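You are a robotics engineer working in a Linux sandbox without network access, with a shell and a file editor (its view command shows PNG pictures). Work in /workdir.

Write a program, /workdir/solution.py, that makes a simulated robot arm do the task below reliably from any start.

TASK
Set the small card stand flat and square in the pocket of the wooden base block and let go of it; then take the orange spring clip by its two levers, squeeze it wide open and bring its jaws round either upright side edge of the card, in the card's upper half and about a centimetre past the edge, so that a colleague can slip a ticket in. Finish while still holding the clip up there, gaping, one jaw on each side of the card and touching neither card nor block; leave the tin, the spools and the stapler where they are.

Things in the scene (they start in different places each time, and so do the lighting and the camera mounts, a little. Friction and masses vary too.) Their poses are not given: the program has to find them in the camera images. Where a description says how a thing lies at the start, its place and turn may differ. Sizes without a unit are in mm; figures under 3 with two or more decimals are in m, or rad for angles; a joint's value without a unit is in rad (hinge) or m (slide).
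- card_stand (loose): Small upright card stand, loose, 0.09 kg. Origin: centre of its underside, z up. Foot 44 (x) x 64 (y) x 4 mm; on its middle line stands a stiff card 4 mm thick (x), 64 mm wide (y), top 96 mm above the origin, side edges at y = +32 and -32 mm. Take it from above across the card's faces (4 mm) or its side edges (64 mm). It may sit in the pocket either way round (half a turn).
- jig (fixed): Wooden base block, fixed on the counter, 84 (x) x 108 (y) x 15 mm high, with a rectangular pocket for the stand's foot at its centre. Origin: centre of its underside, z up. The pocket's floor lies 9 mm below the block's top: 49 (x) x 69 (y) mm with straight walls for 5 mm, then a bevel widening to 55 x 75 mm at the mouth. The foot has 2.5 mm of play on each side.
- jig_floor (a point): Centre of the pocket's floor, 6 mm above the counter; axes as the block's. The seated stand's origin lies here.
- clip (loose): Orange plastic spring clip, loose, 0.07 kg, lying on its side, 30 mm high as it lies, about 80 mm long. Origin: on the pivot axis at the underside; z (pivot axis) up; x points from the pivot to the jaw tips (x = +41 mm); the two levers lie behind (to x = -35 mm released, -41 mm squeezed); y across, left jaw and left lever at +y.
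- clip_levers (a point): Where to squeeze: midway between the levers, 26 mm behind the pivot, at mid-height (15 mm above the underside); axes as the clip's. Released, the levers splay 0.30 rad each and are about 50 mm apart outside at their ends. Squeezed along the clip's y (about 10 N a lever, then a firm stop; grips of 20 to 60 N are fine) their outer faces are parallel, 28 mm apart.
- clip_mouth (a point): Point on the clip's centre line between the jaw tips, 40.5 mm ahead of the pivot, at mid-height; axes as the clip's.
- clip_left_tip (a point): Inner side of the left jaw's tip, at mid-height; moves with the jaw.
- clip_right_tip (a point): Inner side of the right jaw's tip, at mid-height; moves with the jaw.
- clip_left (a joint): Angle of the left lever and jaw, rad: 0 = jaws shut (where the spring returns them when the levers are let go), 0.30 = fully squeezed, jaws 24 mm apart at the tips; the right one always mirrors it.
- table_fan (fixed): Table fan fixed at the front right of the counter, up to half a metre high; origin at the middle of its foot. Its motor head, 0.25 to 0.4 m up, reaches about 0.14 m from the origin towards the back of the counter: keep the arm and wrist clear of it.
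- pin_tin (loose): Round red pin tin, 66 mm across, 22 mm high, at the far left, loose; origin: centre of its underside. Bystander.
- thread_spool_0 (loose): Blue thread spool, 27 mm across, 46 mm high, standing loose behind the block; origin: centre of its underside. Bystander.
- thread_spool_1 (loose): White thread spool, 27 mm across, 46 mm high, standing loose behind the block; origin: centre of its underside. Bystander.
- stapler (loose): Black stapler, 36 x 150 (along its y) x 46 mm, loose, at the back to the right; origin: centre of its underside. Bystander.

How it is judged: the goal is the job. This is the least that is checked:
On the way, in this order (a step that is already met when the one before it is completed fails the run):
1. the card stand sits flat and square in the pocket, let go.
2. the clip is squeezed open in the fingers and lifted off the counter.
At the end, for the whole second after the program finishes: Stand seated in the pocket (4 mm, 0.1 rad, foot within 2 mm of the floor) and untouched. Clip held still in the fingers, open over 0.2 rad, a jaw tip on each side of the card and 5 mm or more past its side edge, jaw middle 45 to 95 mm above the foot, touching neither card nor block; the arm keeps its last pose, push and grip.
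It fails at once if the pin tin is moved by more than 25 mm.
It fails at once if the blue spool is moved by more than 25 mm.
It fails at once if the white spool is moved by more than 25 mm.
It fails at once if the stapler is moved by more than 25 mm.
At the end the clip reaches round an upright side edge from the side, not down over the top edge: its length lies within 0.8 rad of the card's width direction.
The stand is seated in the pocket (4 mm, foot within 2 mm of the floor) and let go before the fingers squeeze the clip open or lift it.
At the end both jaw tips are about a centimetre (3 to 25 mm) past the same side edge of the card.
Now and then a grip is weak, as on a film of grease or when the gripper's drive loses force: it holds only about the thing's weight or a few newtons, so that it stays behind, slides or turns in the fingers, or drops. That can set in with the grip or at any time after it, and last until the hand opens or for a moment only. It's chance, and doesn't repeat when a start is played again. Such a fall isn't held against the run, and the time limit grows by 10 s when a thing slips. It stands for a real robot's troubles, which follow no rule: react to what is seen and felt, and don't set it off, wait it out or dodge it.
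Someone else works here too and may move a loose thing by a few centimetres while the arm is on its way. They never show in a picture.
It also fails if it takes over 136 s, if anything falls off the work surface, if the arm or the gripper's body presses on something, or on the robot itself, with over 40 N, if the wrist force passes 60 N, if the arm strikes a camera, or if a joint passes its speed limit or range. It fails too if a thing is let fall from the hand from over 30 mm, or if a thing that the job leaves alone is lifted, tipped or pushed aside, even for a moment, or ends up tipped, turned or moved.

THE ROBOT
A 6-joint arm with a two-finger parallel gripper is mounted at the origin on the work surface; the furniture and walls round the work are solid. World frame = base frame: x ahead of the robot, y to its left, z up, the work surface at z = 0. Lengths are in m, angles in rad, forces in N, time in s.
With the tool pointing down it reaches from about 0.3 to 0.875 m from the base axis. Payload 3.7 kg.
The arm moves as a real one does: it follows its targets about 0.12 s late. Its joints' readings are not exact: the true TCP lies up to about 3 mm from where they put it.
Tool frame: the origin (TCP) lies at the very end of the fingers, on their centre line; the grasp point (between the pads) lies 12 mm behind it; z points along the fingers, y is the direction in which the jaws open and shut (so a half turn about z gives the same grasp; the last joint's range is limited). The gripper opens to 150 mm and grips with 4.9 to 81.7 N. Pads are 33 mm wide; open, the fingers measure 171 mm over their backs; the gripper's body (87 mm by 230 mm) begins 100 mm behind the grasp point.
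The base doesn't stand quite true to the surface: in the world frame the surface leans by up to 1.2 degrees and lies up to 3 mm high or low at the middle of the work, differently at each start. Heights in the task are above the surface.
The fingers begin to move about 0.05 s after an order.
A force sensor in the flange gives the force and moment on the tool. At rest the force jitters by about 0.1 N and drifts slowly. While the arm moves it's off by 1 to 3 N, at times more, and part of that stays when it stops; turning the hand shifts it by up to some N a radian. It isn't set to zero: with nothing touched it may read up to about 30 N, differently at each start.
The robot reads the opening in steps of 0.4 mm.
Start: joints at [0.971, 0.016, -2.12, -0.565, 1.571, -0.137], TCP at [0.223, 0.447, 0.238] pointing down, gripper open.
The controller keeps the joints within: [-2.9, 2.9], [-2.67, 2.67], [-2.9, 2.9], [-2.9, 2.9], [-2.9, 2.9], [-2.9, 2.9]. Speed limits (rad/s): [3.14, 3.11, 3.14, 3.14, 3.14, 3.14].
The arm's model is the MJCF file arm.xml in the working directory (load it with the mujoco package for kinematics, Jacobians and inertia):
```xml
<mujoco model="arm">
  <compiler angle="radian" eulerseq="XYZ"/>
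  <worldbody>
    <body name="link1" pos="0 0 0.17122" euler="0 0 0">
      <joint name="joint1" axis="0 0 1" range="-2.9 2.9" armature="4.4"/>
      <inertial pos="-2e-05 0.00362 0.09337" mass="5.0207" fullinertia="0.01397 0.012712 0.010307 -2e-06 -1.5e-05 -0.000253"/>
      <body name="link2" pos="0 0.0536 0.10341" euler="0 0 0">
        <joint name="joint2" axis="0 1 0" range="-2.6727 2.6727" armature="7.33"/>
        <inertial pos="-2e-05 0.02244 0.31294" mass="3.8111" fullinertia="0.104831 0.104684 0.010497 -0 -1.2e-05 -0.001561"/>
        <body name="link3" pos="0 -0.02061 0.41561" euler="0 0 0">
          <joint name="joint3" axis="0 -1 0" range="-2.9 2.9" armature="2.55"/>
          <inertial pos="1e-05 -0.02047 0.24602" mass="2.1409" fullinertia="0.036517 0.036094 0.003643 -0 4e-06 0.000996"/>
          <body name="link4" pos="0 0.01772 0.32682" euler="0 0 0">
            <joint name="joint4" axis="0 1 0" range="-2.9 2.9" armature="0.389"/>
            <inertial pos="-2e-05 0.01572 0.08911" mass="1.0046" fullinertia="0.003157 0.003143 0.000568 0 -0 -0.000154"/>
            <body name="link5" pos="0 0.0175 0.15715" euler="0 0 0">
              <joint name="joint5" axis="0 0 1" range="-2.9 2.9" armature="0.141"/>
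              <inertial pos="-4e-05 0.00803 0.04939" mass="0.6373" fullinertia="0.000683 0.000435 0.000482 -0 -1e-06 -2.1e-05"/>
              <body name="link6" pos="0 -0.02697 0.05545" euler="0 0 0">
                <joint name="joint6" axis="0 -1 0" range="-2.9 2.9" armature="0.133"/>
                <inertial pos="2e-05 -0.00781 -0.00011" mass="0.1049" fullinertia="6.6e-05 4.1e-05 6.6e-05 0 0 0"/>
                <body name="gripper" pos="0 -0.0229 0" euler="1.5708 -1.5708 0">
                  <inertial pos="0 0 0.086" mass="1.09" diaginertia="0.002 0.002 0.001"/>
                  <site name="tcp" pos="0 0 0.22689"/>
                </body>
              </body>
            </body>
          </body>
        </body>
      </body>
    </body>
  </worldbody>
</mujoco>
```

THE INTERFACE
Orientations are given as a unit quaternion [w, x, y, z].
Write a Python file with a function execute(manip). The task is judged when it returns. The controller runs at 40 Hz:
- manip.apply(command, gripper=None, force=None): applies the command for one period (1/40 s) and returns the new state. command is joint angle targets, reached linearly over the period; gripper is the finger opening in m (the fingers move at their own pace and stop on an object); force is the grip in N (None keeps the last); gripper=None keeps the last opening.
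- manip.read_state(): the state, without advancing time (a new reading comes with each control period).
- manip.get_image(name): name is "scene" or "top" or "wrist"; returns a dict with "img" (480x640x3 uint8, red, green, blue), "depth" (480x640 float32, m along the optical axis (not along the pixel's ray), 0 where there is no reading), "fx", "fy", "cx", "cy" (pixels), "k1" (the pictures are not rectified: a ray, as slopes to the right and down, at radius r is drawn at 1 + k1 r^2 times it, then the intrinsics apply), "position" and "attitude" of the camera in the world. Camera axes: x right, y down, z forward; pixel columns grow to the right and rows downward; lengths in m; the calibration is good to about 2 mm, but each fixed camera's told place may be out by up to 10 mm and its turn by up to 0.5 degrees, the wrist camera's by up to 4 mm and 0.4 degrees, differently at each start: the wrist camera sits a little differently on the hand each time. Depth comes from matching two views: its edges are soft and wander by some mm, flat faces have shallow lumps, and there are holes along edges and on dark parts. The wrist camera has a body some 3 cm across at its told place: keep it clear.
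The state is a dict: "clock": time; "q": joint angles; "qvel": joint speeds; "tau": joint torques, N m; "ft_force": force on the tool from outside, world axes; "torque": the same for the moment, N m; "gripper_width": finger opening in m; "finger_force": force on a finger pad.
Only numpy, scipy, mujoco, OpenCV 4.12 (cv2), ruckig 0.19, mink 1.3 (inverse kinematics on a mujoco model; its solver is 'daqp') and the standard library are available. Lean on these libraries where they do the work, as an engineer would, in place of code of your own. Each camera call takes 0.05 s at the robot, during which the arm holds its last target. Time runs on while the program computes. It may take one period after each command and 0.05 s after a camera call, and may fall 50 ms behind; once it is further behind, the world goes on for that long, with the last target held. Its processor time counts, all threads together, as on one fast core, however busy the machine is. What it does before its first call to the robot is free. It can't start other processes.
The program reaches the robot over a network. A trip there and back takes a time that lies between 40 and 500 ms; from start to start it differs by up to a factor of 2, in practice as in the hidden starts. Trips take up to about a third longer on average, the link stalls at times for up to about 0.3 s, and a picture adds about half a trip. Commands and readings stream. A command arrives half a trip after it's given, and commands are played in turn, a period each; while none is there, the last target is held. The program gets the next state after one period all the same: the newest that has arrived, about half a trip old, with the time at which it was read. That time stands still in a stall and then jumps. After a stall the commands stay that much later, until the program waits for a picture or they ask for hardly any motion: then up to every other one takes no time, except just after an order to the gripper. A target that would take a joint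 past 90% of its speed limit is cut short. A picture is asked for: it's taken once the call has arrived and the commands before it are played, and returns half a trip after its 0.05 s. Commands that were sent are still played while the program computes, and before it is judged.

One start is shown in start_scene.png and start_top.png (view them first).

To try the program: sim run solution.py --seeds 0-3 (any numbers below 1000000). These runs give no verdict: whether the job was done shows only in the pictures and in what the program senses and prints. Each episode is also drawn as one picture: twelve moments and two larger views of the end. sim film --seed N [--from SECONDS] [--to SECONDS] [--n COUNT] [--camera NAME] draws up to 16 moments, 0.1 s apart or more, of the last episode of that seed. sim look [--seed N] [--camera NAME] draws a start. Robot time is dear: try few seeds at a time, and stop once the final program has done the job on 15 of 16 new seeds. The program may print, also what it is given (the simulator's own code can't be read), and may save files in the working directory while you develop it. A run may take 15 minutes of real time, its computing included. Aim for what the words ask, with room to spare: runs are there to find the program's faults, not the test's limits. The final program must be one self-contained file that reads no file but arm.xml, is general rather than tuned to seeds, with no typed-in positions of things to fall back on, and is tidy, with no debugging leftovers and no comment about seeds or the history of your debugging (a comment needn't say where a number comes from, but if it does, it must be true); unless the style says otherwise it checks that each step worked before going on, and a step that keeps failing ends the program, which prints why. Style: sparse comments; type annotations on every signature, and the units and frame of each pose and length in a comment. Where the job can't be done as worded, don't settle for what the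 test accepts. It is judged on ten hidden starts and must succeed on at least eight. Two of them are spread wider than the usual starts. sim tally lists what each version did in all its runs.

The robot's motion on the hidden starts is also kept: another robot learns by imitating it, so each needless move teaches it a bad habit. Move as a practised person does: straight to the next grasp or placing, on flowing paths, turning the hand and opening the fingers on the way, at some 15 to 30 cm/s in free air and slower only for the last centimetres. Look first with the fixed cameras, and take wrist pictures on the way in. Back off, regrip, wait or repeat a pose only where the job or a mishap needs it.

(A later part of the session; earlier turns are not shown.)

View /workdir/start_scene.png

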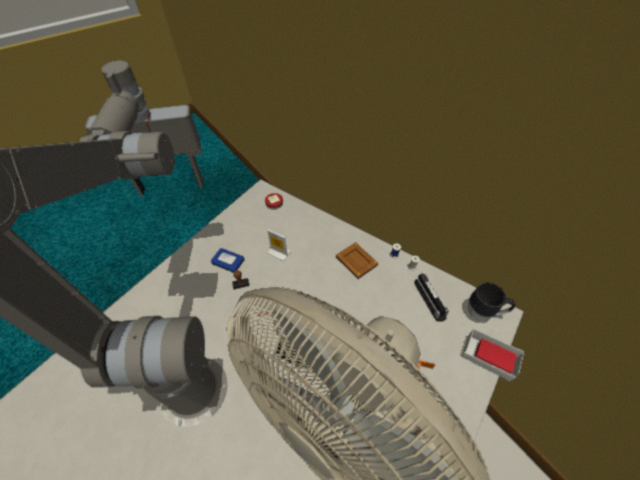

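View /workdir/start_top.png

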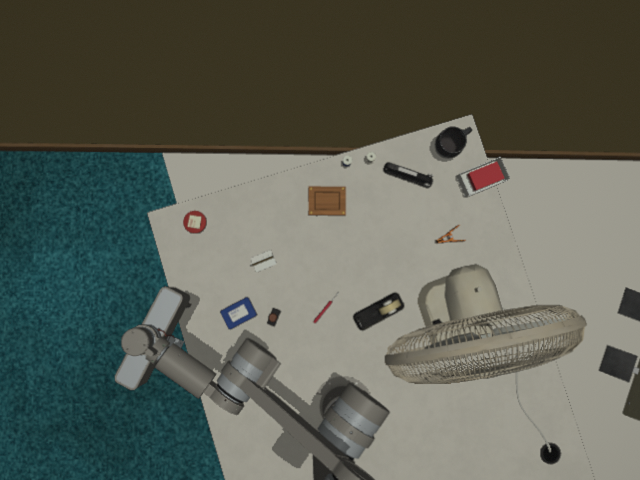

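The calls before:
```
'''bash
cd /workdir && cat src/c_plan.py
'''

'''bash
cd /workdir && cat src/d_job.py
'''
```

```text

# ---------------------------------------------------------------- grips

@dataclass
class Grips:
    """Ways to take a thing, one per row."""
    tool: Array  # tool pose in the thing's frame as the fingers close
    held: Array  # the thing's pose in the tool frame once they have closed
    opening: Array  # m, on the way in
    widths: Array  # m, least and greatest opening when holding
    cost: Array


def pinch(point: Sequence[float], yaw: float, pitch: float, roll: float = 0.0) -> Array:
    """Tool pose with its grasp point at `point` (m, the thing's frame), leaning by `pitch` between the pads."""
    return pose(point, yaw, 0, roll) @ pose(pitch=pitch, roll=np.pi) @ pose(PAD_DEPTH * UP)


def lean_cost(pitch: float) -> float:
    return 2.5 * pitch**2 + 0.2 * (abs(pitch) > 0.01)


PITCHES = np.radians(np.arange(-50, 51, 10))


def stand_grips(heights: Sequence[float], quarters: Sequence[int], pitches: Sequence[float]) -> Grips:
    """Grips at `heights` (m, stand frame): by the side edges for even quarter turns, by the faces for odd ones."""
    rows = []
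    for height, quarter, pitch in product(heights, quarters, pitches):
        tool = pinch([0, 0, height], quarter * np.pi / 2, pitch)
        by_edges = quarter % 2 == 0
        width = 2 * CARD[1 if by_edges else 0]
        hides_foot = 0.7 * max(0.0, -pitch)
        rows.append((tool, inverse(tool), width + (0.022 if by_edges else 0.040), (width - 0.002, width + 0.003),
                     lean_cost(pitch) + hides_foot + 1.0 * by_edges))
    return Grips(*map(np.array, zip(*rows)))


def clip_grips() -> Grips:
    """The jaws always lie on the camera's side. A little yaw or roll gives a skewed hold, for want of better."""
    rows = []
    room = ((0.066, 0.0, 0.0), (0.058, 0.0, 0.5), (0.066, 0.014, 2.0))  # opening (m), extra height (m), cost
    for pitch, roll, yaw, (opening, lift, cramped) in product(PITCHES, (0, -0.24, 0.24), np.arange(-3, 4) / 10, room):
        if lift and (roll or abs(pitch) > 0.2):
            continue
        lowest = transform(pinch([0, 0, 0], 0, pitch, roll), hand_hull(opening))[:, 2].min()
        height = max(0.0045 - lowest, 0.017) + lift
        tool = pinch([LEVERS_X, 0, height], yaw, pitch, roll)
        widths = (LEVERS_SQUEEZED - 0.004, LEVERS_SQUEEZED + 0.002 + 0.025 * np.hypot(yaw, roll))
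        cost = lean_cost(pitch) + abs(roll) * (14 + 4 * abs(pitch)) + 10 * abs(yaw) + cramped
        rows.append((tool, inverse(tool) @ pose([SQUEEZE_SHIFT, 0, 0]), opening, widths, cost))
    return Grips(*map(np.array, zip(*rows)))


UPRIGHT_GRIPS = stand_grips([CARD[2] - 0.019], range(4), PITCHES)
RIGHTING_GRIPS = stand_grips([0.040], (0, 2), np.radians([-70, -60, -50, -40, 40, 50, 60, 70]))
TURNING_GRIPS = stand_grips([0.040, 0.025, 0.060], (0, 2), (-FALLEN_PITCH, FALLEN_PITCH))
CLIP_GRIPS = clip_grips()


# ---------------------------------------------------------------- planning

CRUISE = 0.060  # m above the counter: clears the spools and the stapler
EMPTY, LADEN = 3.0, 20.0  # cost per m of climbing: a load is taken round the card rather than over it
LOOK_OPENING = 0.026  # m wider than the grip needs, to keep the fingers out of the picture


@dataclass
class Plan:
    """How to take a thing: tool poses in the world, lengths in m."""
    look: Array
    above: Array
    grasp: Array
    finish: Array
    held: Array  # the thing's pose in the tool frame
    opening: float
    widths: Array
    goal: int  # which of the offered goal poses to take it to


def is_upright(thing: Array) -> bool:
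    return bool(thing[2, 2] > 0.8)


def lies_awkwardly(stand: Array) -> bool:
    """A fallen stand can only be righted in one go if its top points to the left, where the wrist has room."""
    return not is_upright(stand) and bool(stand[1, 2] < 0.8)


def shortfall(gap: Array, wanted: float) -> Array:
    return (np.maximum(wanted - gap, 0) / wanted) ** 2


def hand_gaps(tools: Array, openings: Array, points: Array) -> Array:
    """Signed distance (m) from the hand to the nearest of `points` (m, world), for a batch of tool poses."""
    gaps = np.ones(len(tools))
    points = points[np.linalg.norm(points[:, :2] - tools[:, :2, 3].mean(0), axis=1) < 0.25]
    for opening in np.unique(openings) if len(points) else ():
        rows = openings == opening
        local = placed(np.linalg.inv(tools[rows]), points).astype(np.float32)
        for low, high in hand_boxes(opening):
            beyond = np.abs(local - np.float32((low + high) / 2)) - np.float32((high - low) / 2)
            gaps[rows] = np.minimum(gaps[rows], beyond.max(-1).min(-1))
    return gaps


class Planner:
    """Chooses grips and paths that keep the arm clear of the fan and the wall, and the hand clear of low things."""

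    CELL, ORIGIN, SHAPE = 0.01, np.array([0.0, -0.65, 0.0]), (100, 130, 70)  # voxel grid, m, world
    FAN_AXIS, FAN_UNDERSIDE = 0.325, 0.245  # m above the counter

    def __init__(self, arm: Arm, survey: Survey, stance: Array) -> None:
        self.arm, self.rough_clutter = arm, survey.clutter()
        self.offset = np.zeros(3)  # m, what the top camera's positions are found to be short of
        self.plane = np.zeros(3)
        self.card: Array | None = None
        points = survey.cloud[survey.cloud[..., 2] > 0.06]
        centres, radii, _ = arm.spheres(stance[None])
        gap, nearest = cKDTree(centres[0]).query(points)
        points = points[(gap > radii[nearest] + 0.06) & (np.hypot(points[:, 0], points[:, 1]) > 0.135)]
        cells = np.round((points - self.ORIGIN) / self.CELL).astype(int)
        cells = cells[((cells >= 0) & (cells < self.SHAPE)).all(-1)]
        count = np.zeros(self.SHAPE, np.float32)
        np.add.at(count, tuple(cells.T), 1)
        z = np.arange(self.SHAPE[2]) * self.CELL
        top = (z * ((count > 0) & (27 * ndimage.uniform_filter(count, 3) > 11))).max(-1)
        # The fan's grilles give no depth: they bulge some 5 cm from its rim. Its lower half mirrors the upper one.
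        aside = np.hypot(*np.mgrid[-5:6, -5:6]) / 5
        rim = np.where((top > 0.45) & (top < 0.62), top, 0)
        grille = ndimage.grey_dilation(rim, footprint=aside <= 1, structure=-0.11 * aside**2)
        top = np.maximum(ndimage.grey_closing(top, 3), grille)
        bottom = np.where(top > self.FAN_UNDERSIDE, np.minimum(self.FAN_UNDERSIDE, 2 * self.FAN_AXIS - top), 0)
        solid = (z < top[..., None] + 0.001) & (z >= bottom[..., None]) & (top[..., None] > 0)
        self.distance = self.CELL * (ndimage.distance_transform_edt(~solid)
                                     - np.maximum(ndimage.distance_transform_edt(solid) - 1, 0))
        self.tall = ndimage.maximum_filter(np.where(top < 0.15, top, 0), 7)

    def mark_card(self, stand: Array | None) -> None:
        """Note where the card stands; a stand that is in the hand or has fallen over is in nobody's way."""
        self.card = stand if stand is not None and is_upright(stand) else None

    def _cells(self, points: Array) -> Array:
        return np.moveaxis((points - self.offset - self.ORIGIN) / self.CELL, -1, 0)

    def forget_tall(self, point: Array) -> None:
        """Drop from the map the thing that stood at `point` (m, as the top camera saw it)."""
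        row, column = np.round((point - self.ORIGIN) / self.CELL).astype(int)[:2]
        self.tall[max(row - 8, 0):row + 9, max(column - 8, 0):column + 9] = 0

    def clearance(self, stances: Array) -> Array:
        """Least distance (m) from the arm to the fan, the wall, the counter or its own base; -1 if out of reach."""
        centres, radii, of_hand = self.arm.spheres(stances)
        gap = ndimage.map_coordinates(self.distance, self._cells(centres), order=1, mode="nearest")
        gap = np.minimum(gap, np.where(of_hand, 1, centres[..., 2] - 0.05))
        gap = np.minimum(gap, np.where(centres[..., 2] < 0.36, np.hypot(centres[..., 0], centres[..., 1]) - 0.1, 1)
                         + (np.arange(len(radii)) < 6))
        return np.where(self.arm.skeleton(stances)["valid"], (gap - radii).min(-1), -1)

    def risk(self, stances: Array) -> Array:
        return 5 * shortfall(self.clearance(stances), 0.03)

    def rise(self, tools: Array, hull: Array, floor: float = CRUISE) -> Array:
        """How far (m) each tool pose must go up for `hull` (m, tool frame) to pass over what is on the counter."""
        points = placed(tools, hull)
        tall = ndimage.map_coordinates(self.tall, self._cells(points)[:2], order=0, mode="nearest")
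        needed = level(self.plane, points) + np.maximum(floor, tall + 0.03)
        if self.card is not None:
            over = (np.abs(transform(inverse(self.card), points)[..., :2]) < CARD[:2] + 0.02).all(-1)
            needed = np.where(over, np.maximum(needed, self.card[2, 3] + CARD[2] + 0.014), needed)
        return (needed - points[..., 2]).max(-1)

    def backed_off(self, tools: Array, hull: Array, floor: float) -> Array:
        """The tool poses drawn back along the fingers until `hull` is above `floor` (m) and clear of the card."""
        tools = tools.copy()
        for _ in range(3):
            lift = np.maximum(self.rise(tools, hull, floor), 0)
            tools[:, :3, 3] -= tools[:, :3, 2] * (lift / np.maximum(-tools[:, 2, 2], 0.5))[:, None]
        return tools

    def route(self, start: Array, end: Array, hull: Array, height_cost: float) -> tuple[Array, float]:
        """Stances of a low arch from one stance to another, and its cost beyond that of a straight line."""
        s = np.linspace(0, 1, 36)
        swell, best = np.sin(np.pi * s), (np.empty(0), np.inf)
        turnings = (s, 1 - (1 - s) ** 2.5, s**2.5)
        for (index, turning), bow, lean in product(enumerate(turnings), (0, 0.07, -0.07, -0.12), (0, 0.3, 0.6)):
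            cost = 0.15 * (index > 0) + 3 * abs(bow) + lean
            if cost >= best[1]:
                continue
            path = start + np.stack([s] * 3 + [turning] * 4, -1) * (end - start)
            path[:, 0] += bow * swell
            path[:, 4] -= lean * swell
            least = path[:, 2] + np.maximum(self.rise(self.arm.tools(path), hull), 0)
            corners = np.sort(ConvexHull(np.c_[np.r_[s, 0, 1], np.r_[least, -1, -1]]).vertices)[:-2]
            cost += height_cost * (least.max() - least[[0, -1]].max())
            path[:, 2] = np.interp(s, s[corners], least[corners])
            path = np.vstack([start, path, end])
            risk = self.risk(path)
            cost += risk.max() - risk[[0, -1]].max() + 0.2 * risk.mean()
            if cost < best[1]:
                best = path, cost
        return best

    def card_points(self) -> Array:
        if self.card is None:
            return np.empty((0, 3))
        return transform(self.card, lattice([0], np.linspace(-CARD[1], CARD[1], 9), np.linspace(0.03, CARD[2], 7)))

    def pick(self, now: Array, thing: Array, hull: Array, grips: Grips, goals: Array, goal_costs: Array,
             lead_in: Array, view: Closeup | None) -> Plan:
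        """The cheapest way to take the thing at pose `thing` from stance `now` and bring it to one of `goals`.

        `lead_in` is the thing's pose in the goal's frame where the last, straight stretch begins.
        """
        count, hand = len(grips.cost), hand_hull(grips.opening.max())
        corners = transform(thing, hull)
        floor = max(CRUISE, (corners[:, 2] - level(self.plane, corners)).max() + 0.014)
        grasp = thing @ grips.tool
        for opening in np.unique(grips.opening):  # a tilted thing must not draw the fingers into the counter
            tips = placed(grasp[grips.opening == opening], hand_hull(opening))
            grasp[grips.opening == opening, 2, 3] += np.maximum(level(self.plane, tips) + 0.004 - tips[..., 2], 0).max(-1)
        held = np.linalg.inv(grasp) @ thing @ grips.tool @ grips.held
        above = self.backed_off(grasp, hand, floor)
        look = self.backed_off(grasp @ pose([-0.022, 0, 0]), hand_hull(grips.opening.max() + LOOK_OPENING), floor + 0.01)
        first, taken = self.arm.stances(look if view is None else above), self.arm.stances(grasp)

        def effort(start: Array, end: Array) -> Array:
            step = end - start
            return (3 * np.linalg.norm(step[..., :3], axis=-1) + 0.3 * np.linalg.norm(step[..., 3:6], axis=-1)
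                    + 0.2 * np.abs(step[..., 6]))

        cost = grips.cost + np.maximum(self.risk(first), self.risk(taken)) + 10 * np.abs(first - taken)[:, 6].round()
        cost += effort(now, first) * (1 if view is None else 3)
        cost += 20 * shortfall(-grasp[:, 2, 2] - 0.4, 0.15)  # nearly level, the hand would sweep the counter
        finish = (goals[:, None] @ np.linalg.inv(held)).reshape(-1, 4, 4)
        last = self.arm.stances(finish)
        entry = self.arm.stances((goals[:, None] @ lead_in @ np.linalg.inv(held)).reshape(-1, 4, 4))
        onward = self.risk(last).reshape(-1, count) + goal_costs[:, None] + effort(taken, last.reshape(-1, count, 7))
        card = self.card_points()
        onward += 8 * shortfall(hand_gaps(finish, np.full(len(finish), grips.widths.min()), card), 0.01).reshape(-1, count)
        cost += 8 * shortfall(hand_gaps(grasp, grips.opening, card), 0.012)
        rows = np.argsort(cost + onward.min(0))[:80]
        rough = self.rough_clutter + self.offset
        rough = rough[np.linalg.norm(rough[:, :2] - thing[:2, 3], axis=1) > 0.06]
        cost[rows] += 0.4 * shortfall(hand_gaps(grasp[rows], grips.opening[rows], rough), 0.01)
        room = np.ones(count)
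        if view is not None:
            room[rows] = hand_gaps(grasp[rows], grips.opening[rows], view.clutter(corners))
        cost += 6 * shortfall(room, 0.005)
        total = cost[rows] + onward[:, rows]
        best = np.inf, 0, 0
        for goal, index in zip(*np.unravel_index(np.argsort(total, axis=None)[:8], total.shape)):
            row, value = rows[index], total[goal, index]
            if value >= best[0] - 0.3:
                break
            load = np.vstack([hand_hull(grips.widths[row, 1]), transform(held[row], hull)])
            value += self.route(now, first[row], hand, EMPTY)[1]
            value += self.route(taken[row], entry[goal * count + row], load, LADEN)[1]
            best = min(best, (value, goal, row))
        _, goal, row = best
        if min(self.clearance(np.array([first[row], taken[row], last[goal * count + row]]))) < -0.03:
            raise Failure("there is no grip that keeps the arm in reach and clear of the fan")
        if room[row] < -0.004:
            raise Failure("there is no room for the fingers beside the thing")
        return Plan(look[row], above[row], grasp[row], finish[goal * count + row], held[row], grips.opening[row],
                    grips.widths[row], goal)
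```

```text

# ---------------------------------------------------------------- moving and sensing

FAST, NEAR, GENTLE = 0.27, 0.13, 0.04  # m/s
Leg = tuple[Array, float]  # a stance, and the speed (m/s) on the way to it


class Robot:
    """Smooth, force-guarded motion, the gripper and the wrist camera."""

    def __init__(self, manip: Any, arm: Arm) -> None:
        self.manip, self.arm = manip, arm
        self.state: State = manip.read_state()
        self.q = self.state["q"].copy()
        self.stance = arm.stance(arm.tcp(self.q))
        self.opening = self.state["gripper_width"]  # m
        self.holding: Array | None = None  # least and greatest opening (m) that go with the thing in the hand
        self.firm = 0.0  # N, the least finger force of a sound hold
        self.last_good = self.q  # joint angles at the last reading of a sound hold
        self.order: dict[str, float] = {}
        self.told_mount = self.true_mount = np.eye(4)  # the wrist camera's pose in the tool frame
        self.fingertip_scores: list[Score] = []

    def step(self, q: Array) -> None:
        self.q, self.state = q, self.manip.apply(q, **self.order)
        self.order = {}
        if self.holding is not None and not self.slipped():
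            self.last_good = self.state["q"]

    def tool(self) -> Array:
        return self.arm.tools(self.stance[None])[0]

    def slipped(self) -> bool:
        if self.holding is None:
            return False
        return not self.holding[0] < self.state["gripper_width"] < self.holding[1] or self.state["finger_force"] < self.firm

    def _timed(self, legs: Sequence[Leg]) -> Array:
        """Stances one period apart: steady speed along each leg, with the corners, start and stop rounded off."""
        knots = np.array([self.stance] + [stance for stance, _ in legs])
        steps = np.diff(knots, axis=0)
        joints = np.abs(np.diff(self.arm.skeleton(knots)["q"], axis=0))
        spans = np.max([np.linalg.norm(steps[:, :3], axis=1) / [speed for _, speed in legs],
                        np.linalg.norm(steps[:, 3:6], axis=1) / 0.7, joints.max(1) / 1.7], axis=0)
        times, blend = np.r_[0, np.cumsum(spans + 1e-6)], np.hanning(21)[1:-1]
        clock = np.arange(1 - len(blend), times[-1] / PERIOD + len(blend)) * PERIOD
        return np.stack([np.convolve(np.interp(clock, times, column), blend / blend.sum(), "valid")
                         for column in knots.T], -1)[1:]

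    def move(self, legs: Sequence[Leg], force_limit: float = 14.0, mind_grip: bool = True) -> bool:
        """Follow the legs. Returns False after stopping for a slip, or backing away from a contact."""
        path = self._timed(legs)
        bones = self.arm.skeleton(path)
        if not bones["valid"].all():
            raise Failure("the way leads out of the arm's reach")
        joints, calm = bones["q"], self.state["ft_force"].copy()
        for index, q in enumerate(joints):
            self.step(q)
            calm += 0.02 * (self.state["ft_force"] - calm)
            if np.linalg.norm(self.state["ft_force"] - calm) > force_limit:
                touch = np.linalg.norm(joints[:index + 1] - self.state["q"], axis=1).argmin()
                rest = np.linspace(index, max(touch - 3, 0), 8)[1:]
            elif mind_grip and self.slipped():
                rest = np.minimum(index + np.cumsum(np.linspace(1, 0, 9)[1:]), len(path) - 1)
            else:
                continue
            path = np.stack([np.interp(rest, np.arange(len(path)), column) for column in path.T], -1)
            for q in self.arm.skeleton(path)["q"]:
                self.step(q)
            self.stance = path[-1]
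            return False
        self.stance = path[-1]
        return True

    def straight(self, *legs: tuple[Array, float], force_limit: float = 14.0, mind_grip: bool = True) -> bool:
        """Like `move`, with tool poses in place of stances."""
        return self.move([(self.arm.stance(tool), speed) for tool, speed in legs], force_limit, mind_grip)

    def settle(self) -> None:
        """Wait until the readings have caught up with the commands."""
        for _ in range(60):
            self.step(self.q)
            if np.abs(self.state["q"] - self.q).max() < 0.003:
                return

    def spread(self, opening: float) -> None:
        """Set the fingers going to `opening` (m) without waiting for them."""
        self.opening, self.holding = opening, None
        self.order = dict(gripper=opening, force=30.0)

    def release(self, opening: float) -> None:
        """Open to `opening` (m), and wait until the fingers are clear of what they held."""
        clear = min(self.state["gripper_width"] + 0.004, opening - 0.002)
        self.spread(opening)
        for _ in range(100):
            self.step(self.q)
            if self.state["gripper_width"] >= clear:
                return
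        raise Failure("the fingers do not open")

    def grip(self, widths: Array, force: float) -> bool:
        """Close the fingers; True once they firmly hold something with a width between `widths` (m)."""
        self.order, since, last = dict(gripper=0.0, force=force), self.state["clock"], self.state["gripper_width"]
        for _ in range(160):
            self.step(self.q)
            clock, now = self.state["clock"], self.state["gripper_width"]
            if abs(now - last) > 0.0006 or now > self.opening - 0.002:
                since, last = clock, now
            if widths[0] < now < widths[1] and self.state["finger_force"] > 0.6 * force and clock - since > 0.04:
                self.opening, self.holding, self.firm = now, widths, 0.5 * force
                return True
            if clock - since > 0.5:
                break
        return False

    def first_look(self) -> Closeup:
        """A wrist picture with the arm at rest, which also shows where the camera is said to sit."""
        raw = self.manip.get_image("wrist")
        self.told_mount = inverse(self.arm.tcp(self.state["q"])) @ Picture(raw).camera
        view = Closeup(raw, self.told_mount, self.told_mount, self.opening)
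        self.fingertip_scores = [view.fingertip_score()]
        return view

    def look(self) -> Closeup:
        """A wrist picture. The first few with open fingers serve to correct the camera's place on the hand."""
        raw = self.manip.get_image("wrist")
        self.state = self.manip.read_state()
        opening = self.state["gripper_width"]
        if self.holding is None and abs(opening - self.opening) < 0.001 and len(self.fingertip_scores) < 4:
            self.fingertip_scores.append(Closeup(raw, self.told_mount, self.told_mount, opening).fingertip_score())
            error, _ = fit(np.eye(4), np.eye(4), [0.003, 0.003, 0.002, 0, 0, 0],
                           lambda *trial: np.mean([score(*trial) for score in self.fingertip_scores], 0))
            self.true_mount = inverse(error) @ self.told_mount
        return Closeup(raw, self.told_mount, self.true_mount, opening)


# ---------------------------------------------------------------- the job

TRIES = 5
STAND_FORCE, CLIP_FORCE = 16.0, 38.0  # N
JAW_HEIGHT, JAW_REACH = 0.072, 0.011  # m above the stand's origin, and past the card's edge
SEATS = np.array([pose(POCKET_FLOOR * UP, yaw) for yaw in (0, np.pi)])  # stand poses in the block's frame
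OFFERS = list(product((1, -1), (0.0, -0.2, 0.2, -0.35, 0.35)))  # which edge of the card, and the clip's tilt


def offered(stand: Array, offer: int, reach: float) -> Array:
    """Pose of the open clip with its tips `reach` (m) past a side edge of the card."""
    side, tilt = OFFERS[offer]
    return stand @ pose([0, side * (CARD[1] - reach), JAW_HEIGHT], -side * np.pi / 2, tilt) @ pose(-CLIP_TIP)


def misfit(actual: Array, wanted: Array) -> tuple[float, float]:
    """Distance (m) and angle (rad) between two poses."""
    change = inverse(wanted) @ actual
    return float(np.linalg.norm(change[:3, 3])), float(Rotation.from_matrix(change[:3, :3]).magnitude())


class Job:
    """Keeps the best known poses of the block, the stand and the clip, and works through the steps."""

    def __init__(self, manip: Any) -> None:
        self.arm = Arm()
        self.robot = Robot(manip, self.arm)
        self.home = self.robot.stance
        survey = Survey(Picture(manip.get_image("top")))
        view = self.robot.first_look()
        self.survey, self.planner = survey, Planner(self.arm, survey, self.home)
        block = survey.block()
        if block is None:
            raise Failure("the top camera does not find the block")
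        self.block = self.surveyed_block = block
        stand, clip = survey.stand(), survey.clip(block)
        if stand is None:  # the hand may hide it from above
            stand = view.find_stand(view.tool)
        if clip is None:
            clip = view.find_clip(view.tool @ pose([0.05, 0.05, 0]))
        if stand is None or clip is None:
            raise Failure(f"no camera finds the {'stand' if stand is None else 'clip'}")
        self.stand, self.clip = stand, clip
        self.stand_measured = self.seated = False
        self.planner.forget_tall(stand[:3, 3])

    def run(self) -> None:
        for _ in range(TRIES):
            if not self.seated:
                self.seat_stand()
            if self.offer_clip(self.take_clip()):
                return
        raise Failure("the clip could not be held round the card")

    def report(self, message: str) -> None:
        print(f"{self.robot.state['clock']:5.1f} s: {message}")

    def travel(self, tool: Array, load: Array | None = None, then: Sequence[tuple[Array, float]] = ()) -> bool:
        """Arch over to a tool pose carrying `load` (points, m, tool frame), and flow on along the legs `then`."""
        hull, climbing = hand_hull(self.robot.opening), EMPTY
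        if load is not None:
            hull, climbing = np.vstack([hull, load]), LADEN
        path, _ = self.planner.route(self.robot.stance, self.arm.stance(tool), hull, climbing)
        legs = [(stance, FAST) for stance in path[1:]] + [(self.arm.stance(to), speed) for to, speed in then]
        return self.robot.move(legs)

    def look(self) -> Closeup:
        view = self.robot.look()
        self.planner.plane = view.plane
        return view

    def sight(self, name: str, guess: Array, hull: Array, plan_for: Callable[[Array, Closeup | None], Plan],
              find: Callable[[Closeup, Array], Array | None]) -> tuple[Closeup, Array]:
        """Go to where a thing is taken from, and measure its pose there."""
        misses = 0
        for _ in range(TRIES + 1):
            plan = plan_for(guess, None)
            self.robot.spread(plan.opening + LOOK_OPENING)
            self.travel(plan.look @ pose([-0.02 * misses, 0, -0.09 * misses]))
            view = self.look()
            found = find(view, guess)
            if found is not None and view.sees(transform(found, hull)).mean() > 0.6:
                return view, found
            self.report(f"the {name} is not in full view")
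            if found is not None:
                guess, misses = found, 0
            elif misses == 0:
                misses = 1
            else:
                guess, misses = self.survey_again(name, guess), 0
        raise Failure(f"the wrist camera does not find the {name}")

    def survey_again(self, name: str, wrong: Array) -> Array:
        self.travel(self.arm.tools(self.home[None])[0])
        survey = Survey(Picture(self.robot.manip.get_image("top")))
        found = survey.stand(wrong[:3, 3] - self.planner.offset) if name == "stand" else survey.clip(self.surveyed_block)
        if found is None:
            raise Failure(f"the {name} is lost")
        return shifted(found, self.planner.offset)

    def take(self, plan: Plan, force: float) -> bool:
        """Go down round the thing and grip it; after a failure the hand is open and back above it."""
        robot = self.robot
        robot.spread(plan.opening)
        way_in = [(plan.grasp @ pose(-0.008 * UP), NEAR), (plan.grasp, GENTLE)]
        distance, angle = misfit(robot.tool(), plan.above)
        if distance < 0.06 and angle < 0.4:
            arrived = robot.straight((plan.above, NEAR), *way_in, force_limit=8.0)
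        else:
            arrived = self.travel(plan.above, then=way_in)
        if arrived and robot.grip(plan.widths, force):
            return True
        self.report("the fingers did not get a firm hold" if arrived else "the hand touched something")
        self.let_go(plan.opening)
        return False

    def let_go(self, opening: float) -> None:
        """Open the fingers and draw them back to a safe height."""
        self.robot.release(opening)
        clear = self.planner.backed_off(self.robot.tool()[None], hand_hull(opening), CRUISE)[0]
        if misfit(clear, self.robot.tool())[0] > 0.01:
            self.robot.straight((clear, NEAR), force_limit=40.0)

    def give_up_hold(self, plan: Plan, hull: Array) -> Array:
        """After a slip, set the thing down where it came from if it is still in the fingers. Returns its likely pose."""
        robot, load = self.robot, transform(plan.held, hull)
        robot.holding, robot.firm = np.array([0.6 * plan.widths[0], plan.opening - 0.004]), 0.0
        if not robot.slipped() and np.linalg.norm((robot.tool() - plan.grasp)[:2, 3]) > 0.01:
            sagging = np.vstack([load, load - 0.02 * plan.grasp[2, :3]])
            self.travel(shifted(plan.grasp, 0.08 * UP), sagging, [(shifted(plan.grasp, 0.03 * UP), NEAR)])
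        robot.settle()
        thing = self.arm.tcp(robot.last_good) @ plan.held
        if not robot.slipped():
            robot.order = dict(force=12.0)  # so that the thing slides in the fingers if it lands early
            robot.straight((shifted(plan.grasp, 0.002 * UP), 0.05))
        self.let_go(plan.opening)
        return lying(self.planner.plane, thing[:3, 3], heading(thing))

    # The stand

    def place_stand(self, stand: Array) -> None:
        self.stand = stand
        self.planner.mark_card(stand)

    def plan_stand(self, stand: Array, view: Closeup | None) -> Plan:
        self.planner.mark_card(None)
        grips, goals = UPRIGHT_GRIPS if is_upright(stand) else RIGHTING_GRIPS, self.block @ SEATS
        if lies_awkwardly(stand):
            fallen = [pose(FALLEN_HEIGHT * UP, 0, FALLEN_PITCH) @ pose(yaw=yaw) for yaw in (0, np.pi)]
            spots = [spot for spot in self.survey.bare_spots() + self.planner.offset if spot[1] > 0]
            if not spots:
                raise Failure("there is no room to turn the fallen stand")
            grips = TURNING_GRIPS
            goals = np.array([lying(self.planner.plane, spot, np.pi / 2) @ face for spot in spots for face in fallen])
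        plan = self.planner.pick(self.robot.stance, stand, STAND_HULL, grips, goals, np.zeros(len(goals)),
                                 pose(), view)
        self.planner.mark_card(stand)
        return plan

    def sight_stand(self) -> Closeup:
        view, stand = self.sight("stand", self.stand, STAND_HULL, self.plan_stand, Closeup.find_stand)
        offset = (stand - self.stand)[:3, 3] * [1, 1, 0]
        if not self.stand_measured and np.linalg.norm(offset) < 0.025:  # small enough to be the top camera's own error
            self.correct_survey(offset)
        self.place_stand(stand)
        self.stand_measured = True
        return view

    def seat_stand(self) -> None:
        view = None
        for _ in range(TRIES + 1):
            view = view or self.sight_stand()
            if self.is_seated():
                self.seated = True
                self.report("the stand is seated")
                return
            plan, view = self.plan_stand(self.stand, view), None
            if not self.take(plan, STAND_FORCE):
                continue
            if lies_awkwardly(self.stand):
                self.turn_stand(plan)
            elif self.lower_stand(plan):
                view = self.check_seat(plan)
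        raise Failure("the stand could not be seated")

    def turn_stand(self, plan: Plan) -> None:
        """Lay the fallen stand on a bare spot with its top to the left."""
        self.report("turning the fallen stand")
        self.travel(shifted(plan.finish, 0.02 * UP), transform(plan.held, STAND_HULL),
                    [(shifted(plan.finish, 0.005 * UP), GENTLE)])
        if self.robot.slipped():
            self.give_up_hold(plan, STAND_HULL)
        else:
            self.let_go(plan.opening)
        self.place_stand(self.arm.tcp(self.robot.last_good) @ plan.held)

    def hover(self, seat: Array, load: Array) -> Array:
        """Tool pose just above `seat`, moved back if the hand would hide the block from its camera."""
        tool = shifted(seat, 0.026 * UP)
        hidden = max(0.0, -0.01 - transform(inverse(tool), self.block[:3, 3])[0])
        tool = tool @ pose([-hidden, 0, 0])
        return shifted(tool, max(0.0, self.planner.rise(tool[None], load, 0.032 + 0.6 * hidden)[0]) * UP)

    def lower_stand(self, plan: Plan) -> bool:
        """Carry the stand to the block and lower it into the pocket; False if it had to be given up on the way."""
        robot, held = self.robot, plan.held
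        self.planner.mark_card(None)
        for _ in range(3):
            load = transform(held, STAND_HULL)
            arrived = self.travel(self.hover(self.block @ SEATS[plan.goal] @ inverse(held), load), load)
            if robot.slipped():
                break
            view = self.look()
            held = view.held_stand(held) if view.opening > plan.widths[0] else None
            if held is None:
                break
            block = view.find_block(self.block) if arrived else None
            if block is None:
                continue
            self.place_block(block)
            self.stand = block @ SEATS[plan.goal]
            seat = shifted(self.stand @ inverse(held), 0.0004 * UP)
            over = min(max(robot.tool()[2, 3] - seat[2, 3] - 0.008, 0.018), 0.045)
            robot.straight((shifted(seat, over * UP), NEAR), (shifted(seat, 0.013 * UP), NEAR), (seat, GENTLE),
                           force_limit=8.0)
            if robot.tool()[2, 3] - seat[2, 3] < (0.02 if robot.slipped() else 0.004):
                return True
            self.report("the stand did not go in")
        self.report("the stand is not held as it should be")
        self.place_stand(self.give_up_hold(plan, STAND_HULL))
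        return False

    def correct_survey(self, offset: Array) -> None:
        """Shift what only the top camera has seen, now that its positions are known to be `offset` (m) short."""
        self.clip = shifted(self.clip, offset - self.planner.offset)
        self.block, self.planner.offset = shifted(self.surveyed_block, offset), offset

    def place_block(self, block: Array) -> None:
        self.correct_survey((block - self.surveyed_block)[:3, 3] * [1, 1, 0])
        self.block = block

    def check_seat(self, plan: Plan) -> Closeup | None:
        """Let go, draw back over the card and measure the stand; None if it is not seen."""
        robot, opening = self.robot, plan.opening + LOOK_OPENING
        self.planner.mark_card(self.stand)
        robot.release(opening)
        clear = self.planner.backed_off(robot.tool()[None], hand_hull(opening), CARD[2] + 0.022)[0]
        robot.straight((clear, 0.2), force_limit=30.0)
        view = self.look()
        block, stand = view.find_block(self.block), view.seated_stand(self.stand, 0.68)
        if stand is None:
            stand = view.find_stand(self.stand)
        if block is not None:
            self.place_block(block)
        if stand is None:
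            return None
        self.place_stand(stand)
        return view

    def is_seated(self) -> bool:
        local = inverse(self.block) @ self.stand
        foot = transform(local, STAND_HULL[STAND_HULL[:, 2] == 0])
        return bool(np.abs(local[:2, 3]).max() < 0.004 and abs(wrap(heading(local), np.pi)) < 0.1
                    and is_upright(local) and foot[:, 2].max() - POCKET_FLOOR < 0.0032)

    # The clip

    def plan_clip(self, clip: Array, view: Closeup | None) -> Plan:
        goals = np.array([offered(self.stand, offer, JAW_REACH) for offer in range(len(OFFERS))])
        return self.planner.pick(self.robot.stance, clip, CLIP_HULL, CLIP_GRIPS, goals,
                                 np.array([5 * abs(tilt) for _, tilt in OFFERS]), pose([-0.043, 0, 0]), view)

    def take_clip(self) -> Plan:
        for _ in range(TRIES):
            view, self.clip = self.sight("clip", self.clip, CLIP_HULL, self.plan_clip, Closeup.find_clip)
            plan = self.plan_clip(self.clip, view)
            if self.take(plan, CLIP_FORCE):
                return plan
        raise Failure("the clip could not be gripped")

    def tip_error(self, plan: Plan, clip: Array) -> Array:
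        """How far (m) the tips of a clip at pose `clip` are from their goal: ahead, to the left, above."""
        return transform(inverse(offered(self.stand, plan.goal, JAW_REACH)) @ clip, CLIP_TIP) - CLIP_TIP

    def check_offer(self, view: Closeup, held: Array) -> Array | None:
        """Measure the held clip, then the stand behind it. Returns the clip's pose in the tool frame."""
        angle = CLIP_OPEN
        if view.opening > self.robot.holding[1]:
            angle = float(np.interp(view.opening, [LEVERS_SQUEEZED, LEVERS_RELEASED], [CLIP_OPEN, 0]))
        held = view.held_clip(held, angle)
        if held is None:
            return None
        view.cover_clip(view.tool @ held, angle)
        block, stand = view.fit_block(self.block), self.stand
        if block is not None:
            self.block, stand = block, block @ inverse(self.block) @ stand
        stand = view.seated_stand(stand, STAND_FIT)
        if stand is None:
            self.report("the stand is no longer seen in the pocket")
            self.seated = False
            return None
        self.place_stand(stand)
        return held

    def offer_clip(self, plan: Plan) -> bool:
        """Bring the open jaws round the card's edge; False if the clip had to be given up."""
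        robot, held, fresh_grip = self.robot, plan.held, False

        def tool_at(reach: float) -> Array:
            return offered(self.stand, plan.goal, reach) @ inverse(held)

        def within(*bounds: float) -> bool:
            return bool((np.abs(self.tip_error(plan, robot.tool() @ held)) < bounds).all())

        def lined_up() -> bool:
            return within(0.04, 0.02, 0.02) and misfit(robot.tool(), tool_at(0))[1] < 0.45

        for _ in range(TRIES + 2):
            if not lined_up():
                self.travel(tool_at(-0.032), transform(held, CLIP_HULL), [(tool_at(-0.014), NEAR)])
            if robot.slipped() and not within(0.007, 0.007, 0.02):
                break
            seen = self.check_offer(self.look(), held)
            if seen is None:
                break
            moved = not fresh_grip and (misfit(seen, held) > np.array([0.008, 0.2])).any()
            held, fresh_grip = seen, False
            if moved or robot.slipped():
                if not within(0.006, 0.005, 0.02):
                    break
                self.report("the grip is weak: the jaws hold on to the card while the fingers grip afresh")
                robot.release(plan.opening)
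                fresh_grip = robot.grip(plan.widths, CLIP_FORCE)
                if not fresh_grip:
                    break
            elif within(0.003, 0.003, 0.008):
                self.report("the open clip is round the card's edge")
                return True
            elif lined_up():
                mouth = [] if within(JAW_REACH + 0.008, 1, 1) else [(tool_at(-0.008), NEAR)]
                robot.straight(*mouth, (tool_at(JAW_REACH), 0.05), force_limit=6.0)
        self.report("the clip has to be taken afresh")
        if within(0.02, 0.02, 0.03):
            robot.straight((tool_at(-0.032), NEAR), mind_grip=False)
        self.clip = self.give_up_hold(plan, CLIP_HULL)
        return False


def execute(manip: Any) -> None:
    cv2.setNumThreads(1)
    try:
        Job(manip).run()
    except Failure as reason:
        print(f"Giving up: {reason}")
```

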